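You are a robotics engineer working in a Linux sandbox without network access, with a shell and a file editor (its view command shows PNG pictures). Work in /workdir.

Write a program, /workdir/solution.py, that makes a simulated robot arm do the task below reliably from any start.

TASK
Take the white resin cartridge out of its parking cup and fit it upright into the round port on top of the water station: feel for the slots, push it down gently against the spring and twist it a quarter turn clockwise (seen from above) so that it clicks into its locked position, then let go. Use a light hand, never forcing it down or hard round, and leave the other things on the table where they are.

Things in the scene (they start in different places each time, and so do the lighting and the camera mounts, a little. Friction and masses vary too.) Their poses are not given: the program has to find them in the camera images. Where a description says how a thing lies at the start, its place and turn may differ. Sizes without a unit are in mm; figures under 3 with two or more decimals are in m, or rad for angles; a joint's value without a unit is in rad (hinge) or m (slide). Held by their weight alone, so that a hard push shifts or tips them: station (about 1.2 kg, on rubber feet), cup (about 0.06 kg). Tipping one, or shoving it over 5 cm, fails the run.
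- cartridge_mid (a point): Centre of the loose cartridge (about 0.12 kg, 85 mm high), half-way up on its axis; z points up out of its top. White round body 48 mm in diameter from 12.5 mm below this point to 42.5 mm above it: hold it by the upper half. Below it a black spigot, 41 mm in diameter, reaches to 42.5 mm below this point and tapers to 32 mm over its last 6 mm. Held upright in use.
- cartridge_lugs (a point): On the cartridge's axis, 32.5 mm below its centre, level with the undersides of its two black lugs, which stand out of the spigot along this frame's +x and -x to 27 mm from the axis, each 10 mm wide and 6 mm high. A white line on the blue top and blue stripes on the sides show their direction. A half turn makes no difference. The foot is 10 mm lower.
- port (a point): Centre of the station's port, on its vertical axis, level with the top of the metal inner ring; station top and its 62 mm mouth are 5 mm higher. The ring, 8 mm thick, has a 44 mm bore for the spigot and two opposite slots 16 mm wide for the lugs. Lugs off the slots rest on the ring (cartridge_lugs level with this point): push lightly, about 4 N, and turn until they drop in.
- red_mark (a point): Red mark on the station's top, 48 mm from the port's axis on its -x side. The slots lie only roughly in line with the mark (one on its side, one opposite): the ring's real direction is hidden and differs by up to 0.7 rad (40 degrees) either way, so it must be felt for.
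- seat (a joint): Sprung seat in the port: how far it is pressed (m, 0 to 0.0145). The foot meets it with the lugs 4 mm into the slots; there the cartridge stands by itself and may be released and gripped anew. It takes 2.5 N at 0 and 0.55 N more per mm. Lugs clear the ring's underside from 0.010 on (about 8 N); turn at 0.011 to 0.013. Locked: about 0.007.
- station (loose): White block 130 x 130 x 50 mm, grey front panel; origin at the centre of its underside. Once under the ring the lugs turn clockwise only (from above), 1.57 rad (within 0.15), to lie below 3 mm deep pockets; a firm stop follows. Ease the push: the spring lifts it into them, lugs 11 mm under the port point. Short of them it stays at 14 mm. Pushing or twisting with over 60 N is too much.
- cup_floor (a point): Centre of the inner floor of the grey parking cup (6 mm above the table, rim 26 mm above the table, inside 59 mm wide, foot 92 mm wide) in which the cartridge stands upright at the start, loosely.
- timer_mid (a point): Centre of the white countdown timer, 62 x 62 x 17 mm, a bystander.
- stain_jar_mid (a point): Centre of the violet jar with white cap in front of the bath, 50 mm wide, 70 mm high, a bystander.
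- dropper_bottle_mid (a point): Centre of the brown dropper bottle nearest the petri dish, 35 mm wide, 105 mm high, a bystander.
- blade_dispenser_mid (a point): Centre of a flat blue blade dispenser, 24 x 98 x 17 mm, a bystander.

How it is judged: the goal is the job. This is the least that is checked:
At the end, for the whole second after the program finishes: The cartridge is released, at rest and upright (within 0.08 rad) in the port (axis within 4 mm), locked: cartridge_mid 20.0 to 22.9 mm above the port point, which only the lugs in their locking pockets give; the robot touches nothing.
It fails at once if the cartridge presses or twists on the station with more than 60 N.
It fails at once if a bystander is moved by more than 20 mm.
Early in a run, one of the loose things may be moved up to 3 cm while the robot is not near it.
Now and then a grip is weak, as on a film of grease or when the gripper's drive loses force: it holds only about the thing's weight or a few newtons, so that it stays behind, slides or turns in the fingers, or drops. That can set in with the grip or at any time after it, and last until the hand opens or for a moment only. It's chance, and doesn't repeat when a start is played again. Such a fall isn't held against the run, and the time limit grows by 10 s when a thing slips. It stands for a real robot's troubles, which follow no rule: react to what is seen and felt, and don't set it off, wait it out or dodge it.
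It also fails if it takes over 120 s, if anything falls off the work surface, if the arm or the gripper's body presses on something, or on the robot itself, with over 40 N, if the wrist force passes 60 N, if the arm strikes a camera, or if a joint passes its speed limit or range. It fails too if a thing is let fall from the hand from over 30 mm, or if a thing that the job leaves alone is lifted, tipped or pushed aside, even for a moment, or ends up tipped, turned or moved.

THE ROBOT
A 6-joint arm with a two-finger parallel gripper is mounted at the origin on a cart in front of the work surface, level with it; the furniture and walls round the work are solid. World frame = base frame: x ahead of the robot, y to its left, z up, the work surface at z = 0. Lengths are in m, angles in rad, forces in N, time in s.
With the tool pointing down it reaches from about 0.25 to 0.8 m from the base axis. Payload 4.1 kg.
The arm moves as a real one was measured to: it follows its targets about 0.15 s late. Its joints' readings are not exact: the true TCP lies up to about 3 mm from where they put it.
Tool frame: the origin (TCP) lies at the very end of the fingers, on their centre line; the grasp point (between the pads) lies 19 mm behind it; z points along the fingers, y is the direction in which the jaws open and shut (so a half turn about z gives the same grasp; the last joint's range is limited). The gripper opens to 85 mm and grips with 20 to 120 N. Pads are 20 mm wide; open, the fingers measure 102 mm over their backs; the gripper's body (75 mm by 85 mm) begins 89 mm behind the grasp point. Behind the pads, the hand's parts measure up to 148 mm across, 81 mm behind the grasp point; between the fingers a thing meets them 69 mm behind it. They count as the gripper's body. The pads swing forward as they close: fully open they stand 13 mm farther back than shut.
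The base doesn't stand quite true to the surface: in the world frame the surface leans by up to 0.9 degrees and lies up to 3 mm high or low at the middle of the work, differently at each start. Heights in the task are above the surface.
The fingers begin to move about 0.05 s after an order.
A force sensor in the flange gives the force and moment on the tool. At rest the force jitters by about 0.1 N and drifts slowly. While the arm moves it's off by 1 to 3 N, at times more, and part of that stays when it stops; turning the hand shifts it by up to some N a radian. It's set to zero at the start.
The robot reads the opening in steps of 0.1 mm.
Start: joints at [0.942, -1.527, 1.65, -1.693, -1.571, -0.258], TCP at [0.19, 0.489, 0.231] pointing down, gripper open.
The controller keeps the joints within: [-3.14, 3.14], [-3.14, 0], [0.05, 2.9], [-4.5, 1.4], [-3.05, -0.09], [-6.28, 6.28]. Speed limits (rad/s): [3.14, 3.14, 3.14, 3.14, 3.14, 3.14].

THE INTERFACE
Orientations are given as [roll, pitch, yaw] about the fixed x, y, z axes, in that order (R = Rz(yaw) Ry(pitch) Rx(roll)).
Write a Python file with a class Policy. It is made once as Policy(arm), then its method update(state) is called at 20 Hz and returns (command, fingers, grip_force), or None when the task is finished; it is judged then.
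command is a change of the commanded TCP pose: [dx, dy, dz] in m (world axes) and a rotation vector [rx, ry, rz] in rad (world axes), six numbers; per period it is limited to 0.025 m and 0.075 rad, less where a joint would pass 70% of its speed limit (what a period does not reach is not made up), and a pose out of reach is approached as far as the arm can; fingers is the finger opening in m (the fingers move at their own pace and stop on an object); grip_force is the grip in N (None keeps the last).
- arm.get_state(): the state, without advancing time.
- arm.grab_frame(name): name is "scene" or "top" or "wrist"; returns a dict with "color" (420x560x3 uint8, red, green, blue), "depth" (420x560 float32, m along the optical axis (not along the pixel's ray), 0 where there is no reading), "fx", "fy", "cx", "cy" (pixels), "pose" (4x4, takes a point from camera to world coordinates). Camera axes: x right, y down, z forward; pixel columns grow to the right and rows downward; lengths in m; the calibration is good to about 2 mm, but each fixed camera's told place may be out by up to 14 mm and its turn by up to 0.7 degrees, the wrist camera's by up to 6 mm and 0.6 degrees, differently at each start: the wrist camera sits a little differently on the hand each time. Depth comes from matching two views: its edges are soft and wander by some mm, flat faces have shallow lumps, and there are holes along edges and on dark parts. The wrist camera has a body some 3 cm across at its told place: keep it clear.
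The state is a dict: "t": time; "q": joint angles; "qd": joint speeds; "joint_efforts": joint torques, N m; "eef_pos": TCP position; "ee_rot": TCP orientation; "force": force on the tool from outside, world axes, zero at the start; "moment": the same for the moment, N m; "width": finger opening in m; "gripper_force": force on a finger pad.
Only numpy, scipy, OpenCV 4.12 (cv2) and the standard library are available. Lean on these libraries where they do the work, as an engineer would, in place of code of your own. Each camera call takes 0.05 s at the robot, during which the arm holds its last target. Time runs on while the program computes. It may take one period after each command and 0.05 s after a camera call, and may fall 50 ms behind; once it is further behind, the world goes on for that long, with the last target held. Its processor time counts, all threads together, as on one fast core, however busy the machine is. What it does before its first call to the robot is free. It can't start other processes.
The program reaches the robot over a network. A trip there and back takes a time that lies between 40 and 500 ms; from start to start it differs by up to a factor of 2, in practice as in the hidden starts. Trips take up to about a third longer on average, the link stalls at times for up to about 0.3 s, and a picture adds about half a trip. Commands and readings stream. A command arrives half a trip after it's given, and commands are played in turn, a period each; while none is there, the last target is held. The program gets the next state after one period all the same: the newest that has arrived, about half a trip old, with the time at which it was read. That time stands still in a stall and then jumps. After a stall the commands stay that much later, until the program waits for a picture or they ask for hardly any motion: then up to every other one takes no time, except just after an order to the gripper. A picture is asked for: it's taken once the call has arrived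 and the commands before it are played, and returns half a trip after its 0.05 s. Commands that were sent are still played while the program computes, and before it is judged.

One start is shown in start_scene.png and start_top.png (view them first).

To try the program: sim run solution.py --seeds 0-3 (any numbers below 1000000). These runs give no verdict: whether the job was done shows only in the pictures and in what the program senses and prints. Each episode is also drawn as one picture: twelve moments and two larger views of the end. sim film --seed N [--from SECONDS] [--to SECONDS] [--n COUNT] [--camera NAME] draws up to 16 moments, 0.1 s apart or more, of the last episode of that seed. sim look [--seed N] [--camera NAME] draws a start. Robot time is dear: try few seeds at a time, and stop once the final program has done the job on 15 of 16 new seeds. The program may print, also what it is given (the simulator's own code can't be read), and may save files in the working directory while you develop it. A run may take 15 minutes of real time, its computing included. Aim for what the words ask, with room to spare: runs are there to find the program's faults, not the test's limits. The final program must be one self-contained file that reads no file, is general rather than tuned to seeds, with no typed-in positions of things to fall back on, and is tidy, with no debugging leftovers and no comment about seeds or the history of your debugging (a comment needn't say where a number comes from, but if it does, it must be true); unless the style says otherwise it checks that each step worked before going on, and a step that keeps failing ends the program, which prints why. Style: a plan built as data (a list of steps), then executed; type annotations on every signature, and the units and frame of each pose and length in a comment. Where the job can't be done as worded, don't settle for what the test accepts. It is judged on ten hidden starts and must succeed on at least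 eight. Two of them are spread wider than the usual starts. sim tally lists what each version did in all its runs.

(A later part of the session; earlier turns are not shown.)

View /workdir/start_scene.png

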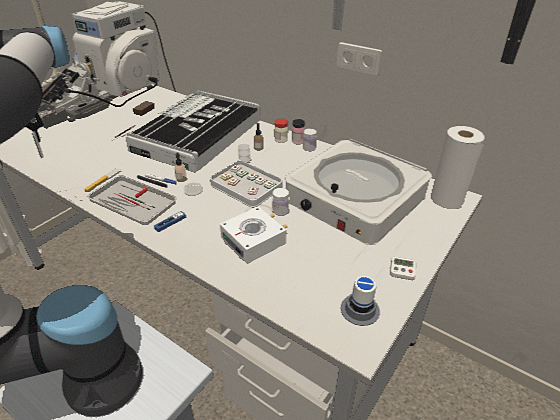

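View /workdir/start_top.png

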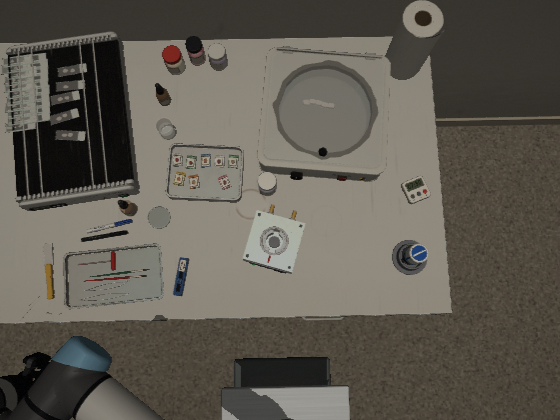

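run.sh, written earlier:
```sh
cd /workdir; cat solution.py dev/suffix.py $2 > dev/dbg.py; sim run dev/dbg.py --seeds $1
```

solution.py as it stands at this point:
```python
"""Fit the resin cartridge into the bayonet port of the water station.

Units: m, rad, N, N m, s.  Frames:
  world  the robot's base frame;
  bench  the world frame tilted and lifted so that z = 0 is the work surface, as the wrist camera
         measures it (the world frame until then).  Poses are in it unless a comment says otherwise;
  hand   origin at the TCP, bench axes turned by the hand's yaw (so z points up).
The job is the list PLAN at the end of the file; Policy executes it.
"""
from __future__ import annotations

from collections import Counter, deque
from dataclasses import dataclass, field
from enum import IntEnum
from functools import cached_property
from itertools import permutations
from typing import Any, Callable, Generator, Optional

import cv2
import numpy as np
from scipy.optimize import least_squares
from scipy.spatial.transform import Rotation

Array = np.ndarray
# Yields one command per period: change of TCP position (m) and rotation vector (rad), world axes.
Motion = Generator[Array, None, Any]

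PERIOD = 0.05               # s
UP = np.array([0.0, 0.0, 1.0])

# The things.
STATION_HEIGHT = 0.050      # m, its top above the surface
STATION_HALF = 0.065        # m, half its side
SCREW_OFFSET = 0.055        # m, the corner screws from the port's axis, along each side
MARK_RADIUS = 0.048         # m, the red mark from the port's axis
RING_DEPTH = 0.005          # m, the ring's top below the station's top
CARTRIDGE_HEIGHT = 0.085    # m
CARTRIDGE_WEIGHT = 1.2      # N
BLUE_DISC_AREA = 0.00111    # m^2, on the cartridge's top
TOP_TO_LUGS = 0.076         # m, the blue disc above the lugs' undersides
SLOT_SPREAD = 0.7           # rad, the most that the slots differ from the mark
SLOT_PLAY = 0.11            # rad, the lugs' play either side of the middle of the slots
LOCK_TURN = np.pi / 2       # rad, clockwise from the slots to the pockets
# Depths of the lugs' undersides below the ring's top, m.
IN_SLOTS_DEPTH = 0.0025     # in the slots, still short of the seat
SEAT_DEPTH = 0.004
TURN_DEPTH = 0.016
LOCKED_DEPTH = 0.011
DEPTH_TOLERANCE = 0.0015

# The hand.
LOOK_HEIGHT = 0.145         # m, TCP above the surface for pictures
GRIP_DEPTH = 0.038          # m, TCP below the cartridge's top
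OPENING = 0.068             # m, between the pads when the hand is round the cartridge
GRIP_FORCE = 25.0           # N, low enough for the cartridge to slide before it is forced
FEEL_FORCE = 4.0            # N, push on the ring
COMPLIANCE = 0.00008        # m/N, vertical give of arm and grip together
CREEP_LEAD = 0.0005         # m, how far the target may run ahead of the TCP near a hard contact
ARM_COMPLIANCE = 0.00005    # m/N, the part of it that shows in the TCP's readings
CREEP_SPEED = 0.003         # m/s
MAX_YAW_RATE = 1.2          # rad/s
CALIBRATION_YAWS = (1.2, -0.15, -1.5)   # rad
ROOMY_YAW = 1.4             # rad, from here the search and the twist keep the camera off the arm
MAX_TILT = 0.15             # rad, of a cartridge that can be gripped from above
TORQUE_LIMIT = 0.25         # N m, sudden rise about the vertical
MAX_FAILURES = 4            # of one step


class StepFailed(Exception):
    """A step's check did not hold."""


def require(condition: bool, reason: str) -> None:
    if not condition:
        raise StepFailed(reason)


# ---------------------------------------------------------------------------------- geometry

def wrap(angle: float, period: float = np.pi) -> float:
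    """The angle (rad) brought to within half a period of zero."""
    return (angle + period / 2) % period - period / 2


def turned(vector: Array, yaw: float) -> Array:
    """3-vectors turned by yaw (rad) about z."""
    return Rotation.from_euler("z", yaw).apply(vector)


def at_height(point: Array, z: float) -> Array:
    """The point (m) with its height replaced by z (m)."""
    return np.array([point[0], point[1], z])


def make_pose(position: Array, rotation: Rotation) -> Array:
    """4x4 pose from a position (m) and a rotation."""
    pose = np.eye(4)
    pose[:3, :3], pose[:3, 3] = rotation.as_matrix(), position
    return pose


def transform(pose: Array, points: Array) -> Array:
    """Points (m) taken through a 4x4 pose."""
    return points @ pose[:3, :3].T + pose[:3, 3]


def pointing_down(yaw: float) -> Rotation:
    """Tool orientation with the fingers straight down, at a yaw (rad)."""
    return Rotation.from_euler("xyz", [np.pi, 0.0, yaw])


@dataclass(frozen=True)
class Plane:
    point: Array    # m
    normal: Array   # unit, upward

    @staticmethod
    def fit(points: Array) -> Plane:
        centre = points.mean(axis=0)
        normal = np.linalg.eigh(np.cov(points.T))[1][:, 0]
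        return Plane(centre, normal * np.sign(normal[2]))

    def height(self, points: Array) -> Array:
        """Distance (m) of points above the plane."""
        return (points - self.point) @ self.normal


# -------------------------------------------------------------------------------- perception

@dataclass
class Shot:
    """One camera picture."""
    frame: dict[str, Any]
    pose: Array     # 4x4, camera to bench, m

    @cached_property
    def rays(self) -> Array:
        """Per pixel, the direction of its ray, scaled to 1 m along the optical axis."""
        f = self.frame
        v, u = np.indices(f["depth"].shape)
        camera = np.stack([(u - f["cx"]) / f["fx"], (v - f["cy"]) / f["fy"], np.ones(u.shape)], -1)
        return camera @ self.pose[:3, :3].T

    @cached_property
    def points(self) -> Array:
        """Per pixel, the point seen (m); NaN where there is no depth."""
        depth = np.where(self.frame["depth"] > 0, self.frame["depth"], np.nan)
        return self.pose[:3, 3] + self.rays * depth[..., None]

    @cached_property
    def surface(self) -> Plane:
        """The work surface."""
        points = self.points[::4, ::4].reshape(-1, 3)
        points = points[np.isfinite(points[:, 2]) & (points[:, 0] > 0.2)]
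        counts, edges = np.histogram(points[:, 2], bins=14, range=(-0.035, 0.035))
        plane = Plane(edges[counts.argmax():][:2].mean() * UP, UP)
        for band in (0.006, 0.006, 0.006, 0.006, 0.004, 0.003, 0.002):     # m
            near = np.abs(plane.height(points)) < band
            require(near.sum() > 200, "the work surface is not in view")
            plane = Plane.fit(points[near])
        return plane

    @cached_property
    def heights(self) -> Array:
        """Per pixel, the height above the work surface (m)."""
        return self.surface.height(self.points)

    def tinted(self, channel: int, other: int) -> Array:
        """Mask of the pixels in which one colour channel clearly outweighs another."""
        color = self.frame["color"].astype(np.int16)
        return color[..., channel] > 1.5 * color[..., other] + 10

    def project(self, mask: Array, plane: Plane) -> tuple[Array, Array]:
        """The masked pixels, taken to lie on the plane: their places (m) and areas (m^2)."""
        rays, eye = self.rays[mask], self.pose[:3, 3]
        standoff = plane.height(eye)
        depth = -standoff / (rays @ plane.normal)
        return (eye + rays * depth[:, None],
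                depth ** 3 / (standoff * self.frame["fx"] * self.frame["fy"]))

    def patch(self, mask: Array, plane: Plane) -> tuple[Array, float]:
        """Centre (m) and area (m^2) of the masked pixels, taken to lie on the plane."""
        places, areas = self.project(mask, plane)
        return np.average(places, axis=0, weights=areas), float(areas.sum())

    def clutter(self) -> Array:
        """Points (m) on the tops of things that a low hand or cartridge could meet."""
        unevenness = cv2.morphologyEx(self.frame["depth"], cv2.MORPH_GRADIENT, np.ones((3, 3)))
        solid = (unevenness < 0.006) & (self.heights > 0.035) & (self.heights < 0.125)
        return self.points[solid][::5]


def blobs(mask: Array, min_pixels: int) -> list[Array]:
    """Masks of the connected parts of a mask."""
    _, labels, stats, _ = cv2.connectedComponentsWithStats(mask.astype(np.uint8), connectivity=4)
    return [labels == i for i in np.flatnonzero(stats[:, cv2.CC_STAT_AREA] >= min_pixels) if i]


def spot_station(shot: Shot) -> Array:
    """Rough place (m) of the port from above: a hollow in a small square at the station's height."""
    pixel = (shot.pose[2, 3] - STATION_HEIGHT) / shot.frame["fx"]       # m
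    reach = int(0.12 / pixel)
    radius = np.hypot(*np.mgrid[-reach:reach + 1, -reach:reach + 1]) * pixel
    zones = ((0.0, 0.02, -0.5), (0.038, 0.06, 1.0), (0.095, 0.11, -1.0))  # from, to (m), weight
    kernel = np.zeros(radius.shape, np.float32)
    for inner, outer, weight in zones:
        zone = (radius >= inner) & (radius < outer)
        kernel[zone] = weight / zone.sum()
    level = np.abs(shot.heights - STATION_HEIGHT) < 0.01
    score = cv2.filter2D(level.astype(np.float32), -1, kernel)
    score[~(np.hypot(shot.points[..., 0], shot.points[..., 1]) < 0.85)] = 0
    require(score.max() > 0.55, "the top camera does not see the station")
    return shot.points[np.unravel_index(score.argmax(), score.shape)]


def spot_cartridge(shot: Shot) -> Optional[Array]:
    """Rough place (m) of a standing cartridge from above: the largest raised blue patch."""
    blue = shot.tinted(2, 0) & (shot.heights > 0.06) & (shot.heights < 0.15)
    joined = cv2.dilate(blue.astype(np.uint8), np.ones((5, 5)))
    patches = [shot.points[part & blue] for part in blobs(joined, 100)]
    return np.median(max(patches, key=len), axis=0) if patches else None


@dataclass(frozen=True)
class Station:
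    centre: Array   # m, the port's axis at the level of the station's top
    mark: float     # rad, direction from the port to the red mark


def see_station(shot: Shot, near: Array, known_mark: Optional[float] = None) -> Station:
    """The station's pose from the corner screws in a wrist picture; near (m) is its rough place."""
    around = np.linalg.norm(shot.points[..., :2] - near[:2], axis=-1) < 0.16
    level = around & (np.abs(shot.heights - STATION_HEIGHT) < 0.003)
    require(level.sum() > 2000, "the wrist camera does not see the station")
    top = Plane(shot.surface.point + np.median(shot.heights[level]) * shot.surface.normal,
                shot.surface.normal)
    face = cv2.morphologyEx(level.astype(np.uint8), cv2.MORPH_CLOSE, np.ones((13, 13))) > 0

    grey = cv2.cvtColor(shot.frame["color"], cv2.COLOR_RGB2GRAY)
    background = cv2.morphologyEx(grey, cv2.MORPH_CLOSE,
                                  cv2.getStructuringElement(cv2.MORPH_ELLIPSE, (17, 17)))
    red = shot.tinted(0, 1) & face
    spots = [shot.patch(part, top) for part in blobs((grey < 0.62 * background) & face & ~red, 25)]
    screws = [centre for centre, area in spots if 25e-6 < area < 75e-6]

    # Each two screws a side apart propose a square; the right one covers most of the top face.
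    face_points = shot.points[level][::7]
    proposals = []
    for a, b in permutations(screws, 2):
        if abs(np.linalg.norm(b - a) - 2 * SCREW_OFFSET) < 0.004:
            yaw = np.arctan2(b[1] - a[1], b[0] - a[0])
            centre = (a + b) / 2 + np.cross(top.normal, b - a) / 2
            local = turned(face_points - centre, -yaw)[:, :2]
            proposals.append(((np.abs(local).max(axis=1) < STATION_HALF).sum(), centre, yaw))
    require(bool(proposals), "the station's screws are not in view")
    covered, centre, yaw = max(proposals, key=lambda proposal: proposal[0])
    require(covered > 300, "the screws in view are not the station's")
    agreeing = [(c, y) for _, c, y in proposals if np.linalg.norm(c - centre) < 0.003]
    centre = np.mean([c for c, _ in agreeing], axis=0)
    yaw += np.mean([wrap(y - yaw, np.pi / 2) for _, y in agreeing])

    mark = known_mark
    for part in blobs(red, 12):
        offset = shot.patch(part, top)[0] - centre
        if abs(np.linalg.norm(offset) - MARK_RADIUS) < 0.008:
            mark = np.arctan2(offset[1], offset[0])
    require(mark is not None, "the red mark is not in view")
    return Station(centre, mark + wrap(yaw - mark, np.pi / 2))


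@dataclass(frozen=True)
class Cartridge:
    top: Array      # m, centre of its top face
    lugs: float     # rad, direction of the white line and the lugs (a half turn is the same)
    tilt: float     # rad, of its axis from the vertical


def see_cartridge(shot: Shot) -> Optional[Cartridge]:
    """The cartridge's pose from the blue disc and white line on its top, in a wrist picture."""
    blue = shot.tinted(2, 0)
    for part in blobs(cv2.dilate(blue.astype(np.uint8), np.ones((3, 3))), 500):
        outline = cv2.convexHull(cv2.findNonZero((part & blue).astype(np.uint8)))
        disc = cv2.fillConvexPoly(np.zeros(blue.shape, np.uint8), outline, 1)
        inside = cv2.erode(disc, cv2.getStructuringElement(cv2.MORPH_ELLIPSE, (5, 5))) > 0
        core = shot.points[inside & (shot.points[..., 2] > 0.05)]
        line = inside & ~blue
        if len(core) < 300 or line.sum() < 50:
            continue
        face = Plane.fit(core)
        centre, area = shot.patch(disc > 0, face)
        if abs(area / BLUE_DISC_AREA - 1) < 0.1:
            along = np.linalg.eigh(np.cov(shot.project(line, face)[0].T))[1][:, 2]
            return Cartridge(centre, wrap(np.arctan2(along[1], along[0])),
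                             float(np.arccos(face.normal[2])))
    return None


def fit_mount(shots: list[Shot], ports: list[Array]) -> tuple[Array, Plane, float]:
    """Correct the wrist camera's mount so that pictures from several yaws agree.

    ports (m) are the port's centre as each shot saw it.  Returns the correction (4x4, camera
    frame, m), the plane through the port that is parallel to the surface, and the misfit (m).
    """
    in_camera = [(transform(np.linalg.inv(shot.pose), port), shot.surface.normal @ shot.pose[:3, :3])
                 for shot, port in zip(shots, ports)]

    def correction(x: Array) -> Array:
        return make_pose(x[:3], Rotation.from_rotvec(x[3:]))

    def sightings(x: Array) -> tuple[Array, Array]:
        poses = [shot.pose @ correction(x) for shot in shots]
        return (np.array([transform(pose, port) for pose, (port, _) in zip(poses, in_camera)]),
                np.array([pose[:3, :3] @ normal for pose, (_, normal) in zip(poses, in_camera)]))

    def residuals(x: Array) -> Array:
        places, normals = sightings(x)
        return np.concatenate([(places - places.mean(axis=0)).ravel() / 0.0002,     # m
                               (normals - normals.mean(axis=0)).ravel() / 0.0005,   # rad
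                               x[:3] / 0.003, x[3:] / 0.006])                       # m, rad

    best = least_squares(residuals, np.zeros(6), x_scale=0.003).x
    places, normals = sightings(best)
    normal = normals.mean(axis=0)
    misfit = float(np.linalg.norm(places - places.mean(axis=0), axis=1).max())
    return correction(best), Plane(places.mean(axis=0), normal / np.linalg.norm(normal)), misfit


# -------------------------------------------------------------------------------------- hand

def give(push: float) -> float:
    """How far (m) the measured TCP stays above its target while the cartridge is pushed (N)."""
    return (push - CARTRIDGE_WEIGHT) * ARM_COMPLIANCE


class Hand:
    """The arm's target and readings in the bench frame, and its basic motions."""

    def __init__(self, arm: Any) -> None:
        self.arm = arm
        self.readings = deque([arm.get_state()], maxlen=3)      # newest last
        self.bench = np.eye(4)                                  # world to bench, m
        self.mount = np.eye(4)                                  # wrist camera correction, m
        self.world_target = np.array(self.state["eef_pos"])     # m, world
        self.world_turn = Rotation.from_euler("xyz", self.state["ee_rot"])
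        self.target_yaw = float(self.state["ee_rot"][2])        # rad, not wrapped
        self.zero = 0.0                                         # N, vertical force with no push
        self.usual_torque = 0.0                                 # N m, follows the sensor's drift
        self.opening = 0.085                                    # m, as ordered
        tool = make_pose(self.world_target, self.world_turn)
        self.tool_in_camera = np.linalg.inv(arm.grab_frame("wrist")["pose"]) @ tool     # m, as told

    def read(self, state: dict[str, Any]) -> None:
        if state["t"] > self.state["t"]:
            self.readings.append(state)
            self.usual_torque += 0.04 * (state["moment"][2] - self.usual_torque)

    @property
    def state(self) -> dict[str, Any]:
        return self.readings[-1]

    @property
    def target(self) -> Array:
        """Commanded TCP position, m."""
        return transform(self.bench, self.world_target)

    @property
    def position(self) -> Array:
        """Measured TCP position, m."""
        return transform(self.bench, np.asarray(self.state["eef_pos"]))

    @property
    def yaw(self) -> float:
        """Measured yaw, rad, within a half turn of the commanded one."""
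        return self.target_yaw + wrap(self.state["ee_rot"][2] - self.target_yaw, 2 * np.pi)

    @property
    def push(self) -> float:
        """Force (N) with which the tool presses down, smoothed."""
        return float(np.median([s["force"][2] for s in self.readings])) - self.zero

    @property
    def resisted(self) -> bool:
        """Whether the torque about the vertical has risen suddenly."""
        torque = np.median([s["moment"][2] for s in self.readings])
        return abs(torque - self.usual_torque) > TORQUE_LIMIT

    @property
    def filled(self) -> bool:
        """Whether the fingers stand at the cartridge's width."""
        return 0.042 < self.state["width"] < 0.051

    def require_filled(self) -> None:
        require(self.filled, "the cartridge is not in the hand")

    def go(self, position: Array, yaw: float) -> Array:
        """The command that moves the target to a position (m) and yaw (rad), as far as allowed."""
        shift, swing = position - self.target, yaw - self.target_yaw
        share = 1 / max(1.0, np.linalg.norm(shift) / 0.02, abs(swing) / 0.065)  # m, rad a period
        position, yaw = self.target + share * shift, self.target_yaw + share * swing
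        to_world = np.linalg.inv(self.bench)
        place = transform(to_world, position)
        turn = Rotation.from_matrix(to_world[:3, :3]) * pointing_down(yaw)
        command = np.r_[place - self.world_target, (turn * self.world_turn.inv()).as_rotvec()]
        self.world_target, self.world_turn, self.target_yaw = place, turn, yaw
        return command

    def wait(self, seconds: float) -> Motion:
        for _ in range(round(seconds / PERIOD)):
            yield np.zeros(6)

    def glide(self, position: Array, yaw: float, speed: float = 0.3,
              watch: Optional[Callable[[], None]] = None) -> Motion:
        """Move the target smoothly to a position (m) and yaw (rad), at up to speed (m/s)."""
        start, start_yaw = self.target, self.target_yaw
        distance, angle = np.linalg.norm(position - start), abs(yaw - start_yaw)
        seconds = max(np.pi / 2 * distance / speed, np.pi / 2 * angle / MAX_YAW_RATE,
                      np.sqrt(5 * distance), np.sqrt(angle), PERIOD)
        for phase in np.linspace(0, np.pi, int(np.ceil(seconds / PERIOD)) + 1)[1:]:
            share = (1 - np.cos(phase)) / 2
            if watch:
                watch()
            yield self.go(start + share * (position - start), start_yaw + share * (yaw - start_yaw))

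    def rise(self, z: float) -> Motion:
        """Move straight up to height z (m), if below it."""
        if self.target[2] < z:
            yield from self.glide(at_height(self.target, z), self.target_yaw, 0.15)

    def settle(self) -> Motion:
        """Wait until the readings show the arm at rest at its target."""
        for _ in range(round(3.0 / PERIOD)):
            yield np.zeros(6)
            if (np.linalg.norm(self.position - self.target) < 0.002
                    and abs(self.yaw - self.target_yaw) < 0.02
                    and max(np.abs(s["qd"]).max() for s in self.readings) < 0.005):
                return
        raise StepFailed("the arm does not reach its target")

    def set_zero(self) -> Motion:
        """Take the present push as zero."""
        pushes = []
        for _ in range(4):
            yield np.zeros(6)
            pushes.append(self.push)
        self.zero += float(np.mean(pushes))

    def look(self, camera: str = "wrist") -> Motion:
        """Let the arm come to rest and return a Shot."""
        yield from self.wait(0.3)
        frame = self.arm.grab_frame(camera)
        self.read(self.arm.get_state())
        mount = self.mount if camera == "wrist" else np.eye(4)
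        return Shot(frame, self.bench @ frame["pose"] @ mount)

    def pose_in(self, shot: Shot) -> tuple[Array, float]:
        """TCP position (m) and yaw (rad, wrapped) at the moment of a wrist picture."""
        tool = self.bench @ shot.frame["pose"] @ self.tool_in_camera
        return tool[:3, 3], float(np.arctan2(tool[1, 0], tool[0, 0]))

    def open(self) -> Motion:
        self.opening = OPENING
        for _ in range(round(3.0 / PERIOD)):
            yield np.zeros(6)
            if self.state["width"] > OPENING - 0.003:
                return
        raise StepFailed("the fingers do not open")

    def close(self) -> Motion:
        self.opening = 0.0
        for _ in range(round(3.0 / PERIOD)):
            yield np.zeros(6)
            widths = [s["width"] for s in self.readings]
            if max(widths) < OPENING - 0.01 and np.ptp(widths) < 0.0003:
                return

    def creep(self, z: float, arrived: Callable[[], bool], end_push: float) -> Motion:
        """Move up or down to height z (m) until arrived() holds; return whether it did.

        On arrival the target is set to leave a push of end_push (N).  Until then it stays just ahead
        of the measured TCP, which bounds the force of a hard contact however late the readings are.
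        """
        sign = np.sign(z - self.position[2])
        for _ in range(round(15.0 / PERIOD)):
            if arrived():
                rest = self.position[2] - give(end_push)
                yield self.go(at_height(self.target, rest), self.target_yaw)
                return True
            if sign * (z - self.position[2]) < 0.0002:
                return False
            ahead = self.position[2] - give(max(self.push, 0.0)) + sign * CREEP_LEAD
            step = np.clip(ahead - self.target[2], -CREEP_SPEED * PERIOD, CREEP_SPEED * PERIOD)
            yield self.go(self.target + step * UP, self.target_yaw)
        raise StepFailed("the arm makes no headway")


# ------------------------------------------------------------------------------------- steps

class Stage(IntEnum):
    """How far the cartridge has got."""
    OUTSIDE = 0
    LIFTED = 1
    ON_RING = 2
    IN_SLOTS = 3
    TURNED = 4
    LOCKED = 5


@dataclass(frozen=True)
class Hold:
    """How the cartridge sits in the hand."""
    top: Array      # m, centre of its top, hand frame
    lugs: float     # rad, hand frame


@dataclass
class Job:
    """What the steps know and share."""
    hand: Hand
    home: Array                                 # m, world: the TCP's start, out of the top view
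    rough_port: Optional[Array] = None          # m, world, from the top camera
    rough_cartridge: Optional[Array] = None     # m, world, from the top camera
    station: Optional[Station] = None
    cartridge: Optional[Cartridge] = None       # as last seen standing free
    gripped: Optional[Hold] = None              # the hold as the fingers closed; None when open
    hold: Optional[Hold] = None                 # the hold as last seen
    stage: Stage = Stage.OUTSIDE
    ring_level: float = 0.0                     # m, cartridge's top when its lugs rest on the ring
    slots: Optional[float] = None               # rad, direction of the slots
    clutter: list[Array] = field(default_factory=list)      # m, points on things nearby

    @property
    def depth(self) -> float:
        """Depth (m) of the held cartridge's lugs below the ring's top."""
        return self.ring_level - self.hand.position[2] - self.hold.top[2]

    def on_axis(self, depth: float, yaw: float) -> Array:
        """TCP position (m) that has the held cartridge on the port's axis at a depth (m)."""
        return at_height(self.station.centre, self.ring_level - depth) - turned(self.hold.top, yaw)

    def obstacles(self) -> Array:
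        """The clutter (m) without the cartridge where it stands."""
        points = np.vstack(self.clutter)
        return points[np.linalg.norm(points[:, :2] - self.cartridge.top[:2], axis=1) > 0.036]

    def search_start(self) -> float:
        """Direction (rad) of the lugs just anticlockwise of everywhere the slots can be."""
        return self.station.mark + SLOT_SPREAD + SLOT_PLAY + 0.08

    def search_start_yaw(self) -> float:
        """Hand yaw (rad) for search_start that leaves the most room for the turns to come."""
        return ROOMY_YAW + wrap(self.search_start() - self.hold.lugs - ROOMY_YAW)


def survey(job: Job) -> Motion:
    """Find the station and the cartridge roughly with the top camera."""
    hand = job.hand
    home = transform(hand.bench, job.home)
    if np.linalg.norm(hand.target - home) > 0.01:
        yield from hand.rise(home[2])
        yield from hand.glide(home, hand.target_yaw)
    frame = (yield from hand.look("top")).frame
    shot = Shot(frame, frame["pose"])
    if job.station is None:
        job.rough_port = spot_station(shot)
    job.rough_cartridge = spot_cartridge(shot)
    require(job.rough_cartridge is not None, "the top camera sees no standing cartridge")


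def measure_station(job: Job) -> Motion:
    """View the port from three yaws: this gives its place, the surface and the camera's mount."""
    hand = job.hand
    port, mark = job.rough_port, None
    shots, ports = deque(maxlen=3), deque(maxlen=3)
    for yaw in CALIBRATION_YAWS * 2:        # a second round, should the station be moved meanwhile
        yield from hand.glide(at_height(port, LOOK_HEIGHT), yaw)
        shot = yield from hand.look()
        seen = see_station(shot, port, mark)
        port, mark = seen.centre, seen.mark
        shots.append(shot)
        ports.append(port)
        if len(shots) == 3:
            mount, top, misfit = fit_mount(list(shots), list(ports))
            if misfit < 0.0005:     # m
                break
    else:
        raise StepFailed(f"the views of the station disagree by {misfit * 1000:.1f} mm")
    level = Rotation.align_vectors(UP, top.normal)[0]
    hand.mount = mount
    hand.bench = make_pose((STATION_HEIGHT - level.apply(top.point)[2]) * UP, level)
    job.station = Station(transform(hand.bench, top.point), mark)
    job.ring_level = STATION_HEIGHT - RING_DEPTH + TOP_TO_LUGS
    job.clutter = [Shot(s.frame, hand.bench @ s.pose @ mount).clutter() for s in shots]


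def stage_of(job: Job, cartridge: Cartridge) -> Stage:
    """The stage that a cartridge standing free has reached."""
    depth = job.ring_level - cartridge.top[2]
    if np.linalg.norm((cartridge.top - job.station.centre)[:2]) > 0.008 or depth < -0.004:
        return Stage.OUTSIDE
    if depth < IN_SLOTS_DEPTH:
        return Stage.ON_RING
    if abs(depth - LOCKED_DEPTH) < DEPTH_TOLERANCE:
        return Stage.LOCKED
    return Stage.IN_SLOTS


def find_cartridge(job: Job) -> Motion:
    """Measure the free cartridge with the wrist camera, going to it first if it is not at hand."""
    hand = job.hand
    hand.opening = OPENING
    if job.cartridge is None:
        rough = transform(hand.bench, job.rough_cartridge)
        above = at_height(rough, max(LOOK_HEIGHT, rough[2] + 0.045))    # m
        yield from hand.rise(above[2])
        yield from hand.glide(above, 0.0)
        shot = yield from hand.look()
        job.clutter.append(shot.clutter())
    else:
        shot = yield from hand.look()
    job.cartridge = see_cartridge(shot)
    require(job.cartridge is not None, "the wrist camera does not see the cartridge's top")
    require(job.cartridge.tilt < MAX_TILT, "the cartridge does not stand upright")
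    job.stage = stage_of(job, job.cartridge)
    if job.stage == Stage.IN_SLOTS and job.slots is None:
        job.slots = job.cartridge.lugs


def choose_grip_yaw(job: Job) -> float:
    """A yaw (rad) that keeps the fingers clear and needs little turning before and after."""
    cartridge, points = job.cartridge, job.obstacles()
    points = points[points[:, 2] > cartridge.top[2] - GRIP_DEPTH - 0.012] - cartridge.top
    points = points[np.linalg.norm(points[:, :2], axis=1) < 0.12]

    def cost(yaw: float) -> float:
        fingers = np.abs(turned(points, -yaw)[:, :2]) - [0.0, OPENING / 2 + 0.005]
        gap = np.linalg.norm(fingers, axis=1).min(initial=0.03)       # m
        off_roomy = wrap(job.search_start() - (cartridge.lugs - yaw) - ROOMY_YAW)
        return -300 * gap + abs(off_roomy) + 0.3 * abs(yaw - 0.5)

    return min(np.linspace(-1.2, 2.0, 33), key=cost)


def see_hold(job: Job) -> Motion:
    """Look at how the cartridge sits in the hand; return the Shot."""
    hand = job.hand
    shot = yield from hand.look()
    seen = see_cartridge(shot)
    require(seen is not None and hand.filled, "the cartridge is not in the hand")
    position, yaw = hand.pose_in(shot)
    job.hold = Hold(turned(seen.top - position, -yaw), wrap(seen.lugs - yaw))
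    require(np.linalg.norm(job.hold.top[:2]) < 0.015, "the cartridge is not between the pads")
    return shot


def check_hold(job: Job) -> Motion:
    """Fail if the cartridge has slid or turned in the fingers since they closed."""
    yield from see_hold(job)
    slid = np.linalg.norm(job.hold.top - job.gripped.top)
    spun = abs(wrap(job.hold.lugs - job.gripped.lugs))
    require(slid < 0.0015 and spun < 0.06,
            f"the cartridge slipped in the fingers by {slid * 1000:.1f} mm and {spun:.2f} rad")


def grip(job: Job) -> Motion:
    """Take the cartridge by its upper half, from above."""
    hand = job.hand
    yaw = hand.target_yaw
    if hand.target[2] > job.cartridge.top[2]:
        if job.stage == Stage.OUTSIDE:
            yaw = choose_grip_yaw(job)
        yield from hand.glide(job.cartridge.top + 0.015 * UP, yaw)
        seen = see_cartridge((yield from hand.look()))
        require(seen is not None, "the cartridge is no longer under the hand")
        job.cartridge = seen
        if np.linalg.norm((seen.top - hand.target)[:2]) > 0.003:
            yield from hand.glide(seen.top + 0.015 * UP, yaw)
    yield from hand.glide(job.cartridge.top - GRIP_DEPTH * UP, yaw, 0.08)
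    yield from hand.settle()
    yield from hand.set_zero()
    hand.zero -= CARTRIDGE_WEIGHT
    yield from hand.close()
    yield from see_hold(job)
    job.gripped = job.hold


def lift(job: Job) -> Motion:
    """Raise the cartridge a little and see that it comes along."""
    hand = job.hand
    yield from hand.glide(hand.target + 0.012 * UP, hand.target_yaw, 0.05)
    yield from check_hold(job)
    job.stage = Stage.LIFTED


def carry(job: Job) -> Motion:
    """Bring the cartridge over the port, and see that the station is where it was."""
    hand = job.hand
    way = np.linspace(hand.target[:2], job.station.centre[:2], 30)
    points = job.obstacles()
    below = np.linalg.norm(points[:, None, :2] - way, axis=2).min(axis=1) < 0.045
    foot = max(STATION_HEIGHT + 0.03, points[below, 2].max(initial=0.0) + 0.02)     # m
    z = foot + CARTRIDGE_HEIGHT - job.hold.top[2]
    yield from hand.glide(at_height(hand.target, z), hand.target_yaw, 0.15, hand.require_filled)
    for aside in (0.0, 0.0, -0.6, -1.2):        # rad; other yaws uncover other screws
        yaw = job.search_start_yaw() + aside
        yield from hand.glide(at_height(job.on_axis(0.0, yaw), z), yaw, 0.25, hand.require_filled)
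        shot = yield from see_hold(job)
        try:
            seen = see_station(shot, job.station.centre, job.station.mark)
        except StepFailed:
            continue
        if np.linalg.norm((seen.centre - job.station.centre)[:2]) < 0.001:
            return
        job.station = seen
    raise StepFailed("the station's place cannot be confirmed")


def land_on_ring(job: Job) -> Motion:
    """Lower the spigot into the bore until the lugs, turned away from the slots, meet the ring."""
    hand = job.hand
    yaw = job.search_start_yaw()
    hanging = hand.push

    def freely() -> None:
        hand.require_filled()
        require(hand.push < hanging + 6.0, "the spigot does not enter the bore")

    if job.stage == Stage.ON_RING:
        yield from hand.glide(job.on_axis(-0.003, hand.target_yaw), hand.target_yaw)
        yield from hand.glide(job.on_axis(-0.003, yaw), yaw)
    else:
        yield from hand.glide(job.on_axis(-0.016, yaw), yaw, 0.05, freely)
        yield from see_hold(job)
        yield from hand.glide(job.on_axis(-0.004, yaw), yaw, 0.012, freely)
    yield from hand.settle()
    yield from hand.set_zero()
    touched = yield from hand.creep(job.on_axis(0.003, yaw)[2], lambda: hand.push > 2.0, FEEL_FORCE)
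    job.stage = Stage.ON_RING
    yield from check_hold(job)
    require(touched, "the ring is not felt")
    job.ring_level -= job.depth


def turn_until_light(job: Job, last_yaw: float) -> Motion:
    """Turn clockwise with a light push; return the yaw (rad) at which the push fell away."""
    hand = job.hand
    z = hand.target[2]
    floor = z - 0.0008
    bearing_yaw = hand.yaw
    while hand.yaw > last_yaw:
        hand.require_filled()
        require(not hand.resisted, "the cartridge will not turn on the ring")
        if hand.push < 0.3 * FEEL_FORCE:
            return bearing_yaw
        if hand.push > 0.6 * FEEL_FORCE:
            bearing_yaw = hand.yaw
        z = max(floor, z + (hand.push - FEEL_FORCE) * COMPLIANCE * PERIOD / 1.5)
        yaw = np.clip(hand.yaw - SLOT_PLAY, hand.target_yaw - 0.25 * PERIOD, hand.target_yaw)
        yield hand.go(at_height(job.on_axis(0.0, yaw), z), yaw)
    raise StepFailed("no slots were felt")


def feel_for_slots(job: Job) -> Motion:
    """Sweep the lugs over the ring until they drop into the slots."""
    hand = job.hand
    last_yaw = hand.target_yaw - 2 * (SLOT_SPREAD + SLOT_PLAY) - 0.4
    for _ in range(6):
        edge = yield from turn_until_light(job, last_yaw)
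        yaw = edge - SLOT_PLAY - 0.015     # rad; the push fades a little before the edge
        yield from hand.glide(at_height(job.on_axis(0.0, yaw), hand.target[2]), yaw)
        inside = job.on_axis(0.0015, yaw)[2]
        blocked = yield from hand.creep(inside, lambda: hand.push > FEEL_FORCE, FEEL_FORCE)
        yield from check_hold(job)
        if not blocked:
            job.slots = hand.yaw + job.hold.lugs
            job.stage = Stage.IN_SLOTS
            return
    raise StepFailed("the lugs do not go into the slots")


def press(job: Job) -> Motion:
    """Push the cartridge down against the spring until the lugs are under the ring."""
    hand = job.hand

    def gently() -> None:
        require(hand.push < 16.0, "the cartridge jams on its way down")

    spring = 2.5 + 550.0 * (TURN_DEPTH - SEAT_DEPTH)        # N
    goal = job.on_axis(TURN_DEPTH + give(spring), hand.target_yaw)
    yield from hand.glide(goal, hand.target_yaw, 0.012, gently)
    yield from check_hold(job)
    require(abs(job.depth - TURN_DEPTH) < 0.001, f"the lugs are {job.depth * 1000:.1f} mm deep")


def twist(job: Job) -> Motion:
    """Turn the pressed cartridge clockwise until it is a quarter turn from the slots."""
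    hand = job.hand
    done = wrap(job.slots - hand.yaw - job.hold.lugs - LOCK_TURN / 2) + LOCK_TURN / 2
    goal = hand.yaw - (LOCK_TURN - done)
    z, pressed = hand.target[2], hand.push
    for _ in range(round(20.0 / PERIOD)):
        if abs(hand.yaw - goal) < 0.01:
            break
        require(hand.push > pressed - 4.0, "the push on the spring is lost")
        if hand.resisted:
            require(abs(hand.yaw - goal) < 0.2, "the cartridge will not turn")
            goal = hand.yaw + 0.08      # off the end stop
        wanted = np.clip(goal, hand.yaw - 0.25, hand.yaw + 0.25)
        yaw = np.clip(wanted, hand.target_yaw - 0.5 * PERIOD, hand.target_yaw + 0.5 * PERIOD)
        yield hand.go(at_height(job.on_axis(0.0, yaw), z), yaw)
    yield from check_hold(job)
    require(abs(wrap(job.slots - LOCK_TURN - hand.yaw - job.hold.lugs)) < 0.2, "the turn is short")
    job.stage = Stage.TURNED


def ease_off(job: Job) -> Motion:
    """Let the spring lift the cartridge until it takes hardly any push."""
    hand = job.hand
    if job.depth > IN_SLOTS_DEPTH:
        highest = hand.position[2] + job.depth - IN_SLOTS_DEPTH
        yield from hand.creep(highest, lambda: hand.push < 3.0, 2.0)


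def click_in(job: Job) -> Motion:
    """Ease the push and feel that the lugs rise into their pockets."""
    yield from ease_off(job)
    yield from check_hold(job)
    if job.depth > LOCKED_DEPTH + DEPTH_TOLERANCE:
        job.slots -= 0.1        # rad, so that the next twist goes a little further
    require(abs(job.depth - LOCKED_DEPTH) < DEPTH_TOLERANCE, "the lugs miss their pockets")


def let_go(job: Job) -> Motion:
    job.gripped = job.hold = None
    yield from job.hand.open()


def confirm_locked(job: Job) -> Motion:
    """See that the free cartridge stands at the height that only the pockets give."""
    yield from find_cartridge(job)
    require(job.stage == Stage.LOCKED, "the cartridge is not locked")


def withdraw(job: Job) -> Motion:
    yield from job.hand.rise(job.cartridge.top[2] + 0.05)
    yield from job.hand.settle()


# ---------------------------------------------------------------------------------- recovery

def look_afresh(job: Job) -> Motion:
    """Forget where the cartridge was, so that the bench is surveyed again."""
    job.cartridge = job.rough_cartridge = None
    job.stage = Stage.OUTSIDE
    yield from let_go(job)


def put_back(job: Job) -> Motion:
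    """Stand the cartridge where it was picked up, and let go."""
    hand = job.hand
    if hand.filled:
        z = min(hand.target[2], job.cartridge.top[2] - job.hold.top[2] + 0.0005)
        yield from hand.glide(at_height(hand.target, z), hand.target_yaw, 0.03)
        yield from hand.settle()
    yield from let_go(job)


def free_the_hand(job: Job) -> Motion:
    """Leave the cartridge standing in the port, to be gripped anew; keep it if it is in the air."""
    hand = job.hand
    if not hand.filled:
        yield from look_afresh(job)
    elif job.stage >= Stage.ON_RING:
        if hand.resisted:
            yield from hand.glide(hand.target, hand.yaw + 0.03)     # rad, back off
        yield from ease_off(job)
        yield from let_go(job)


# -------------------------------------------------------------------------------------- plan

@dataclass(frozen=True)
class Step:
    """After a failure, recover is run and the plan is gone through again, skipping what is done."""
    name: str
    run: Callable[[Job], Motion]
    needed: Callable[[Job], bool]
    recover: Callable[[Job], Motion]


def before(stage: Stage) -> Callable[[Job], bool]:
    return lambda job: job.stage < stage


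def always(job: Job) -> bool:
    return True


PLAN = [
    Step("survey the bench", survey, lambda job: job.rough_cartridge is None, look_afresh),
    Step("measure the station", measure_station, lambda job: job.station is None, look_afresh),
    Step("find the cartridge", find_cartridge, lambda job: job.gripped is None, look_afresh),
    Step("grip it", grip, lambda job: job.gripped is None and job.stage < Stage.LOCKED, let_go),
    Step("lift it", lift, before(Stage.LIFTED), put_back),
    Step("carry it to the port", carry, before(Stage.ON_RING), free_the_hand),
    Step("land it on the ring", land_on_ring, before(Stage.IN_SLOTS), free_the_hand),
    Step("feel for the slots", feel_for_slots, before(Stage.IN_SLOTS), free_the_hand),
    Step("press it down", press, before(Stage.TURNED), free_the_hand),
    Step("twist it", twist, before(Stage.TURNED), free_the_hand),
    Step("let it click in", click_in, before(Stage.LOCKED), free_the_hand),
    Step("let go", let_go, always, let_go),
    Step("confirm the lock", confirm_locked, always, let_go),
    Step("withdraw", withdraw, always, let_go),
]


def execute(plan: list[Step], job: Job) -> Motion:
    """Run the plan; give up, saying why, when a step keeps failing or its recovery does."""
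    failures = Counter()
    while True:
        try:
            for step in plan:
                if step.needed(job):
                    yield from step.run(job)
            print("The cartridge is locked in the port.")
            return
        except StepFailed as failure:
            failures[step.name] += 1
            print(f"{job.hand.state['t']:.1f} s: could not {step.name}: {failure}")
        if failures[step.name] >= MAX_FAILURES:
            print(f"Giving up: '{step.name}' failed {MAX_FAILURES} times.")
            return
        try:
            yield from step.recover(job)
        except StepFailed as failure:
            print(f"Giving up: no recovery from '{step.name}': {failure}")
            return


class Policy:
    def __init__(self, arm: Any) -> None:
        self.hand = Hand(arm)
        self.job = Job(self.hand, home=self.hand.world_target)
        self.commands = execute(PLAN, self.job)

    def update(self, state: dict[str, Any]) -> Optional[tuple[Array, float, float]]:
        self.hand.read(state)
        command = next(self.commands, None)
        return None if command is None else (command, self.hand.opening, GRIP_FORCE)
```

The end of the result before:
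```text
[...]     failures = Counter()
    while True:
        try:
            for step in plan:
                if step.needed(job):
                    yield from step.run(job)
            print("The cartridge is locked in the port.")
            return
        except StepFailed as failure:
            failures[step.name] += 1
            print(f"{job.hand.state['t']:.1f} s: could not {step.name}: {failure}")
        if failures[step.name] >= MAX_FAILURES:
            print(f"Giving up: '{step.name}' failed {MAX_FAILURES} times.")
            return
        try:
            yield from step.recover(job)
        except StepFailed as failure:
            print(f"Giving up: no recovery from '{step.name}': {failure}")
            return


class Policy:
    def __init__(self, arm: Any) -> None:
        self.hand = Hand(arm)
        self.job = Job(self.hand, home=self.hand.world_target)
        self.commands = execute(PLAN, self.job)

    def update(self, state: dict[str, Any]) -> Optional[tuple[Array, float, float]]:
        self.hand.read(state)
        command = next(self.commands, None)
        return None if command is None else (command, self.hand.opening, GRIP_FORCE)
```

```bash
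cd /workdir; python3 - <<'E'
s=open('/workdir/solution.py').read()
def rep(a,b):
    global s
    assert s.count(a)==1,(a,s.count(a)); s=s.replace(a,b)
def note(line,c):
    global s
    L=s.split('\n'); i=[k for k,l in enumerate(L) if line in l]; assert len(i)==1,(line,i)
    new=L[i[0]]+'    # '+c
    if len(new)>100: new=L[i[0]]+'  # '+c
    L[i[0]]=new; s='\n'.join(L)
rep("N, low enough for the cartridge to slide before it is forced","N")
rep("m, the blue disc above the lugs' undersides","m, the blue disc, as the camera sees it, above the lugs' undersides")
l="CREEP_LEAD = 0.0005         # m, how far the target may run ahead of the TCP near a hard contact\n"
rep(l,""); rep("CREEP_SPEED =",l+"CREEP_SPEED =")
rep("round(15.0 / PERIOD)","round(30.0 / PERIOD)")
rep('''        On arrival the target is set to leave a push of end_push (N).  Until then it stays just ahead
        of the measured TCP, which bounds the force of a hard contact however late the readings are.
''','''        The target stays just ahead of the measured TCP, which bounds the force of a hard contact
        however late the readings are.  On arrival it is set to leave a push of end_push (N).
''')
rep('''    zones = ((0.0, 0.02, -0.5), (0.038, 0.06, 1.0), (0.095, 0.11, -1.0))  # from, to (m), weight
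''','''    zones = ((0.0, 0.02, -0.5), (0.038, 0.06, 1.0), (0.095, 0.11, -1.0))  # radii (m), weight
''')
rep('''    face = cv2.morphologyEx(level''','''    face = cv2.morphologyEx(level''')
rep('''    in_camera = [(transform(np.linalg.inv(shot.pose), port), shot.surface.normal @ shot.pose[:3, :3])
                 for shot, port in zip(shots, ports)]''','''    in_camera = [(transform(np.linalg.inv(s.pose), port), s.surface.normal @ s.pose[:3, :3])
                 for s, port in zip(shots, ports)]''')
rep('''    require(job.stage == Stage.LOCKED, "the cartridge is not locked")
''','''    require(job.stage == Stage.LOCKED, "the cartridge is not locked")
    offset = job.cartridge.top - at_height(job.station.centre, job.ring_level)      # m
    print(f"Locked: lugs {-offset[2] * 1000:.1f} mm under the ring's top, "
          f"{np.linalg.norm(offset[:2]) * 1000:.1f} mm off axis, tilt {job.cartridge.tilt:.3f} rad.")
''')
rep('            print("The cartridge is locked in the port.")\n','')
rep('''def let_go(job: Job) -> Motion:
''','''def let_go(job: Job) -> Motion:
    """Open the fingers."""
''')
rep('''def withdraw(job: Job) -> Motion:
''','''def withdraw(job: Job) -> Motion:
    """Raise the hand clear of the cartridge."""
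''')
for a,c in [("points = points[np.isfinite(points[:, 2])","m, off the cart"),
 ("solid = (unevenness","m"),("reach = int(0.12","pixels"),("level = np.abs(shot.heights - STATION_HEIGHT) < 0.01","m"),
 ("blue = shot.tinted(2, 0) & (shot.heights","m"),("around = np.linalg.norm(shot","m"),("level = around &","m"),
 ("screws = [centre for","m^2"),("if abs(np.linalg.norm(b - a) - 2","m"),("agreeing = [","m"),("if abs(np.linalg.norm(offset) - MARK","m"),
 ("core = shot.points[inside","m"),("return 0.042 <","m"),("if sign * (z - self","m"),("if self.state[\"width\"] > OPENING","m"),("if max(widths) <","m"),
 ("if (np.linalg.norm(self.position - self.target)","m"),("and abs(self.yaw - self.target_yaw)","rad"),("and max(np.abs(s[\"qd\"])","rad/s"),
 ("return points[np.linalg.norm(points[:, :2] - self.cart","m"),("if np.linalg.norm(hand.target - home)","m"),
 ("> 0.008 or depth <","m"),("points = points[points[:, 2] > cartridge","m"),("points = points[np.linalg.norm(points[:, :2], axis=1)","m"),
 ("require(slid < 0.0015","m, rad"),("job.cartridge.top + 0.015 * UP","m"),("if np.linalg.norm((seen.top - hand","m"),("GRIP_DEPTH * UP, yaw, 0.08","m, rad, m/s"),
 ("hand.target + 0.012 * UP","m, rad, m/s"),("below = np.linalg.norm","m"),("z = foot + CARTRIDGE","m, of the TCP"),("if np.linalg.norm((seen.centre - job","m"),
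 ("hanging = hand.push","N"),("job.on_axis(-0.003, yaw), yaw)","m, rad"),("job.on_axis(-0.016, yaw)","m, rad, m/s"),("job.on_axis(-0.004, yaw)","m, rad, m/s"),
 ("floor = z - 0.0008","m, lowest target"),("last_yaw = hand.target_yaw - 2","rad"),("inside = job.on_axis","m"),("hand.push < 16.0","N"),
 ("hand.glide(goal, hand.target_yaw, 0.012","m, rad, m/s"),("goal = hand.yaw - (LOCK","rad"),("z, pressed = hand","m, N"),("wanted = np.clip","rad"),
 ("highest = hand.position","m"),("hand.push < 3.0, 2.0","N"),("job.hand.rise(job.cartridge.top[2] + 0.05)","m"),("job.hold.top[2] + 0.0005","m"),
 ("return self.station.mark + SLOT_SPREAD","rad")]:
    note(a,c)
open('/workdir/solution.py','w').write(s)
E
awk 'length>100{print FNR": "$0}' solution.py; python3 -m pyflakes solution.py 2>&1|head; cp solution.py dev/final_copy.py; sim run solution.py --seeds 100-107
```

```text
200:     """Rough place (m) of the port from above: a hollow in a small square at the station's height."""
844:           f"{np.linalg.norm(offset[:2]) * 1000:.1f} mm off axis, tilt {job.cartridge.tilt:.3f} rad.")
seed 100: ran (58.98 s, 0.2 s of it while the program computed)
  peaks (forces smoothed over 0.04 s; joint_speed as a share of its limit): {'wrist_N': 8.02, 'joint_speed': 0.38}
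  printed:
    Locked: lugs 10.9 mm under the ring's top, 0.4 mm off axis, tilt 0.008 rad.
seed 101: ran (61.6 s, 0.07 s of it while the program computed)
  peaks (forces smoothed over 0.04 s; joint_speed as a share of its limit): {'wrist_N': 7.97, 'joint_speed': 0.37}
  printed:
    Locked: lugs 10.9 mm under the ring's top, 0.2 mm off axis, tilt 0.004 rad.
seed 102: ran (60.53 s, 0.09 s of it while the program computed)
  peaks (forces smoothed over 0.04 s; joint_speed as a share of its limit): {'wrist_N': 8.03, 'joint_speed': 0.48}
  printed:
    5.9 s: could not measure the station: the red mark is not in view
    Locked: lugs 10.9 mm under the ring's top, 0.4 mm off axis, tilt 0.005 rad.
seed 103: ran (56.59 s, 0.17 s of it while the program computed)
  peaks (forces smoothed over 0.04 s; joint_speed as a share of its limit): {'wrist_N': 8.37, 'joint_speed': 0.38}
  printed:
    Locked: lugs 10.9 mm under the ring's top, 0.3 mm off axis, tilt 0.002 rad.
seed 104: ran (55.17 s)
  peaks (forces smoothed over 0.04 s; joint_speed as a share of its limit): {'wrist_N': 8.14, 'joint_speed': 0.38}
  printed:
    Locked: lugs 10.9 mm under the ring's top, 0.3 mm off axis, tilt 0.002 rad.
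seed 105: ran (50.69 s, 0.12 s of it while the program computed)
  peaks (forces smoothed over 0.04 s; joint_speed as a share of its limit): {'wrist_N': 7.96, 'joint_speed': 0.38}
  printed:
    Locked: lugs 10.9 mm under the ring's top, 0.3 mm off axis, tilt 0.000 rad.
seed 106: ran (43.55 s, 0.08 s of it while the program computed)
  peaks (forces smoothed over 0.04 s; joint_speed as a share of its limit): {'wrist_N': 2.05, 'joint_speed': 0.38}
  printed:
    14.3 s: could not find the cartridge: the wrist camera does not see the cartridge's top
    23.5 s: could not find the cartridge: the wrist camera does not see the cartridge's top
    32.8 s: could not find the cartridge: the wrist camera does not see the cartridge's top
    42.1 s: could not find the cartridge: the wrist camera does not see the cartridge's top
    Giving up: 'find the cartridge' failed 4 times.
seed 107: ran (63.85 s, 0.17 s of it while the program computed)
  peaks (forces smoothed over 0.04 s; joint_speed as a share of its limit): {'wrist_N': 7.94, 'joint_speed': 0.38}
  printed:
    Locked: lugs 10.9 mm under the ring's top, 0.2 mm off axis, tilt 0.002 rad.
seed 100 drawn, picture: /workdir/pics/film_31_100.png
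seed 101 drawn, picture: /workdir/pics/film_31_101.png
seed 102 drawn, picture: /workdir/pics/film_31_102.png
seed 103 drawn, picture: /workdir/pics/film_31_103.png
seed 104 drawn, picture: /workdir/pics/film_31_104.png
seed 105 drawn, picture: /workdir/pics/film_31_105.png
seed 106 drawn, picture: /workdir/pics/film_31_106.png
seed 107 drawn, picture: /workdir/pics/film_31_107.png
8 run
```

```bash
cd /workdir; wc -l solution.py; cat > dev/short.py <<'E'

PLAN=PLAN[:3]; MAX_FAILURES=1
E
sh dev/run.sh 102 dev/short.py; sh dev/run.sh 106 dev/short.py; python3 - <<'E'
import pickle,glob,os,cv2,numpy as np
ims=[]
for p in sorted(glob.glob('data/r*.pkl'),key=os.path.getmtime)[-2:]:
    L,F,b,m=pickle.load(open(p,'rb')); print(p); ims.append(cv2.resize(F[-1][2]['color'][...,::-1],None,fx=1.7,fy=1.7))
cv2.imwrite('dev/z.png',np.hstack(ims))
E
```

View /workdir/dev/z.png

```text
952 solution.py
seed 102: ran (7.31 s)
  peaks (forces smoothed over 0.04 s; joint_speed as a share of its limit): {'wrist_N': 1.48, 'joint_speed': 0.26}
  printed:
      [0.9] survey the bench: load -0.1 yaw 1.20   
      [5.9] measure the station: load 0.1 yaw 1.20   
    5.9 s: could not measure the station: the red mark is not in view
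    Giving up: 'measure the station' failed 1 times.
      saved /workdir/data/r1813.pkl
seed 102 drawn, picture: /workdir/pics/film_32_102.png
1 run
seed 106: ran (15.73 s, 0.1 s of it while the program computed)
  peaks (forces smoothed over 0.04 s; joint_speed as a share of its limit): {'wrist_N': 2.05, 'joint_speed': 0.38}
  printed:
      [1.4] survey the bench: load -0.0 yaw 1.20   
      [11.4] measure the station: load 0.2 yaw -1.50   
      [14.3] find the cartridge: load -0.2 yaw -0.00   
    14.3 s: could not find the cartridge: the wrist camera does not see the cartridge's top
    Giving up: 'find the cartridge' failed 1 times.
      saved /workdir/data/r1829.pkl
seed 106 drawn, picture: /workdir/pics/film_33_106.png
1 run
data/r1813.pkl
data/r1829.pkl
```

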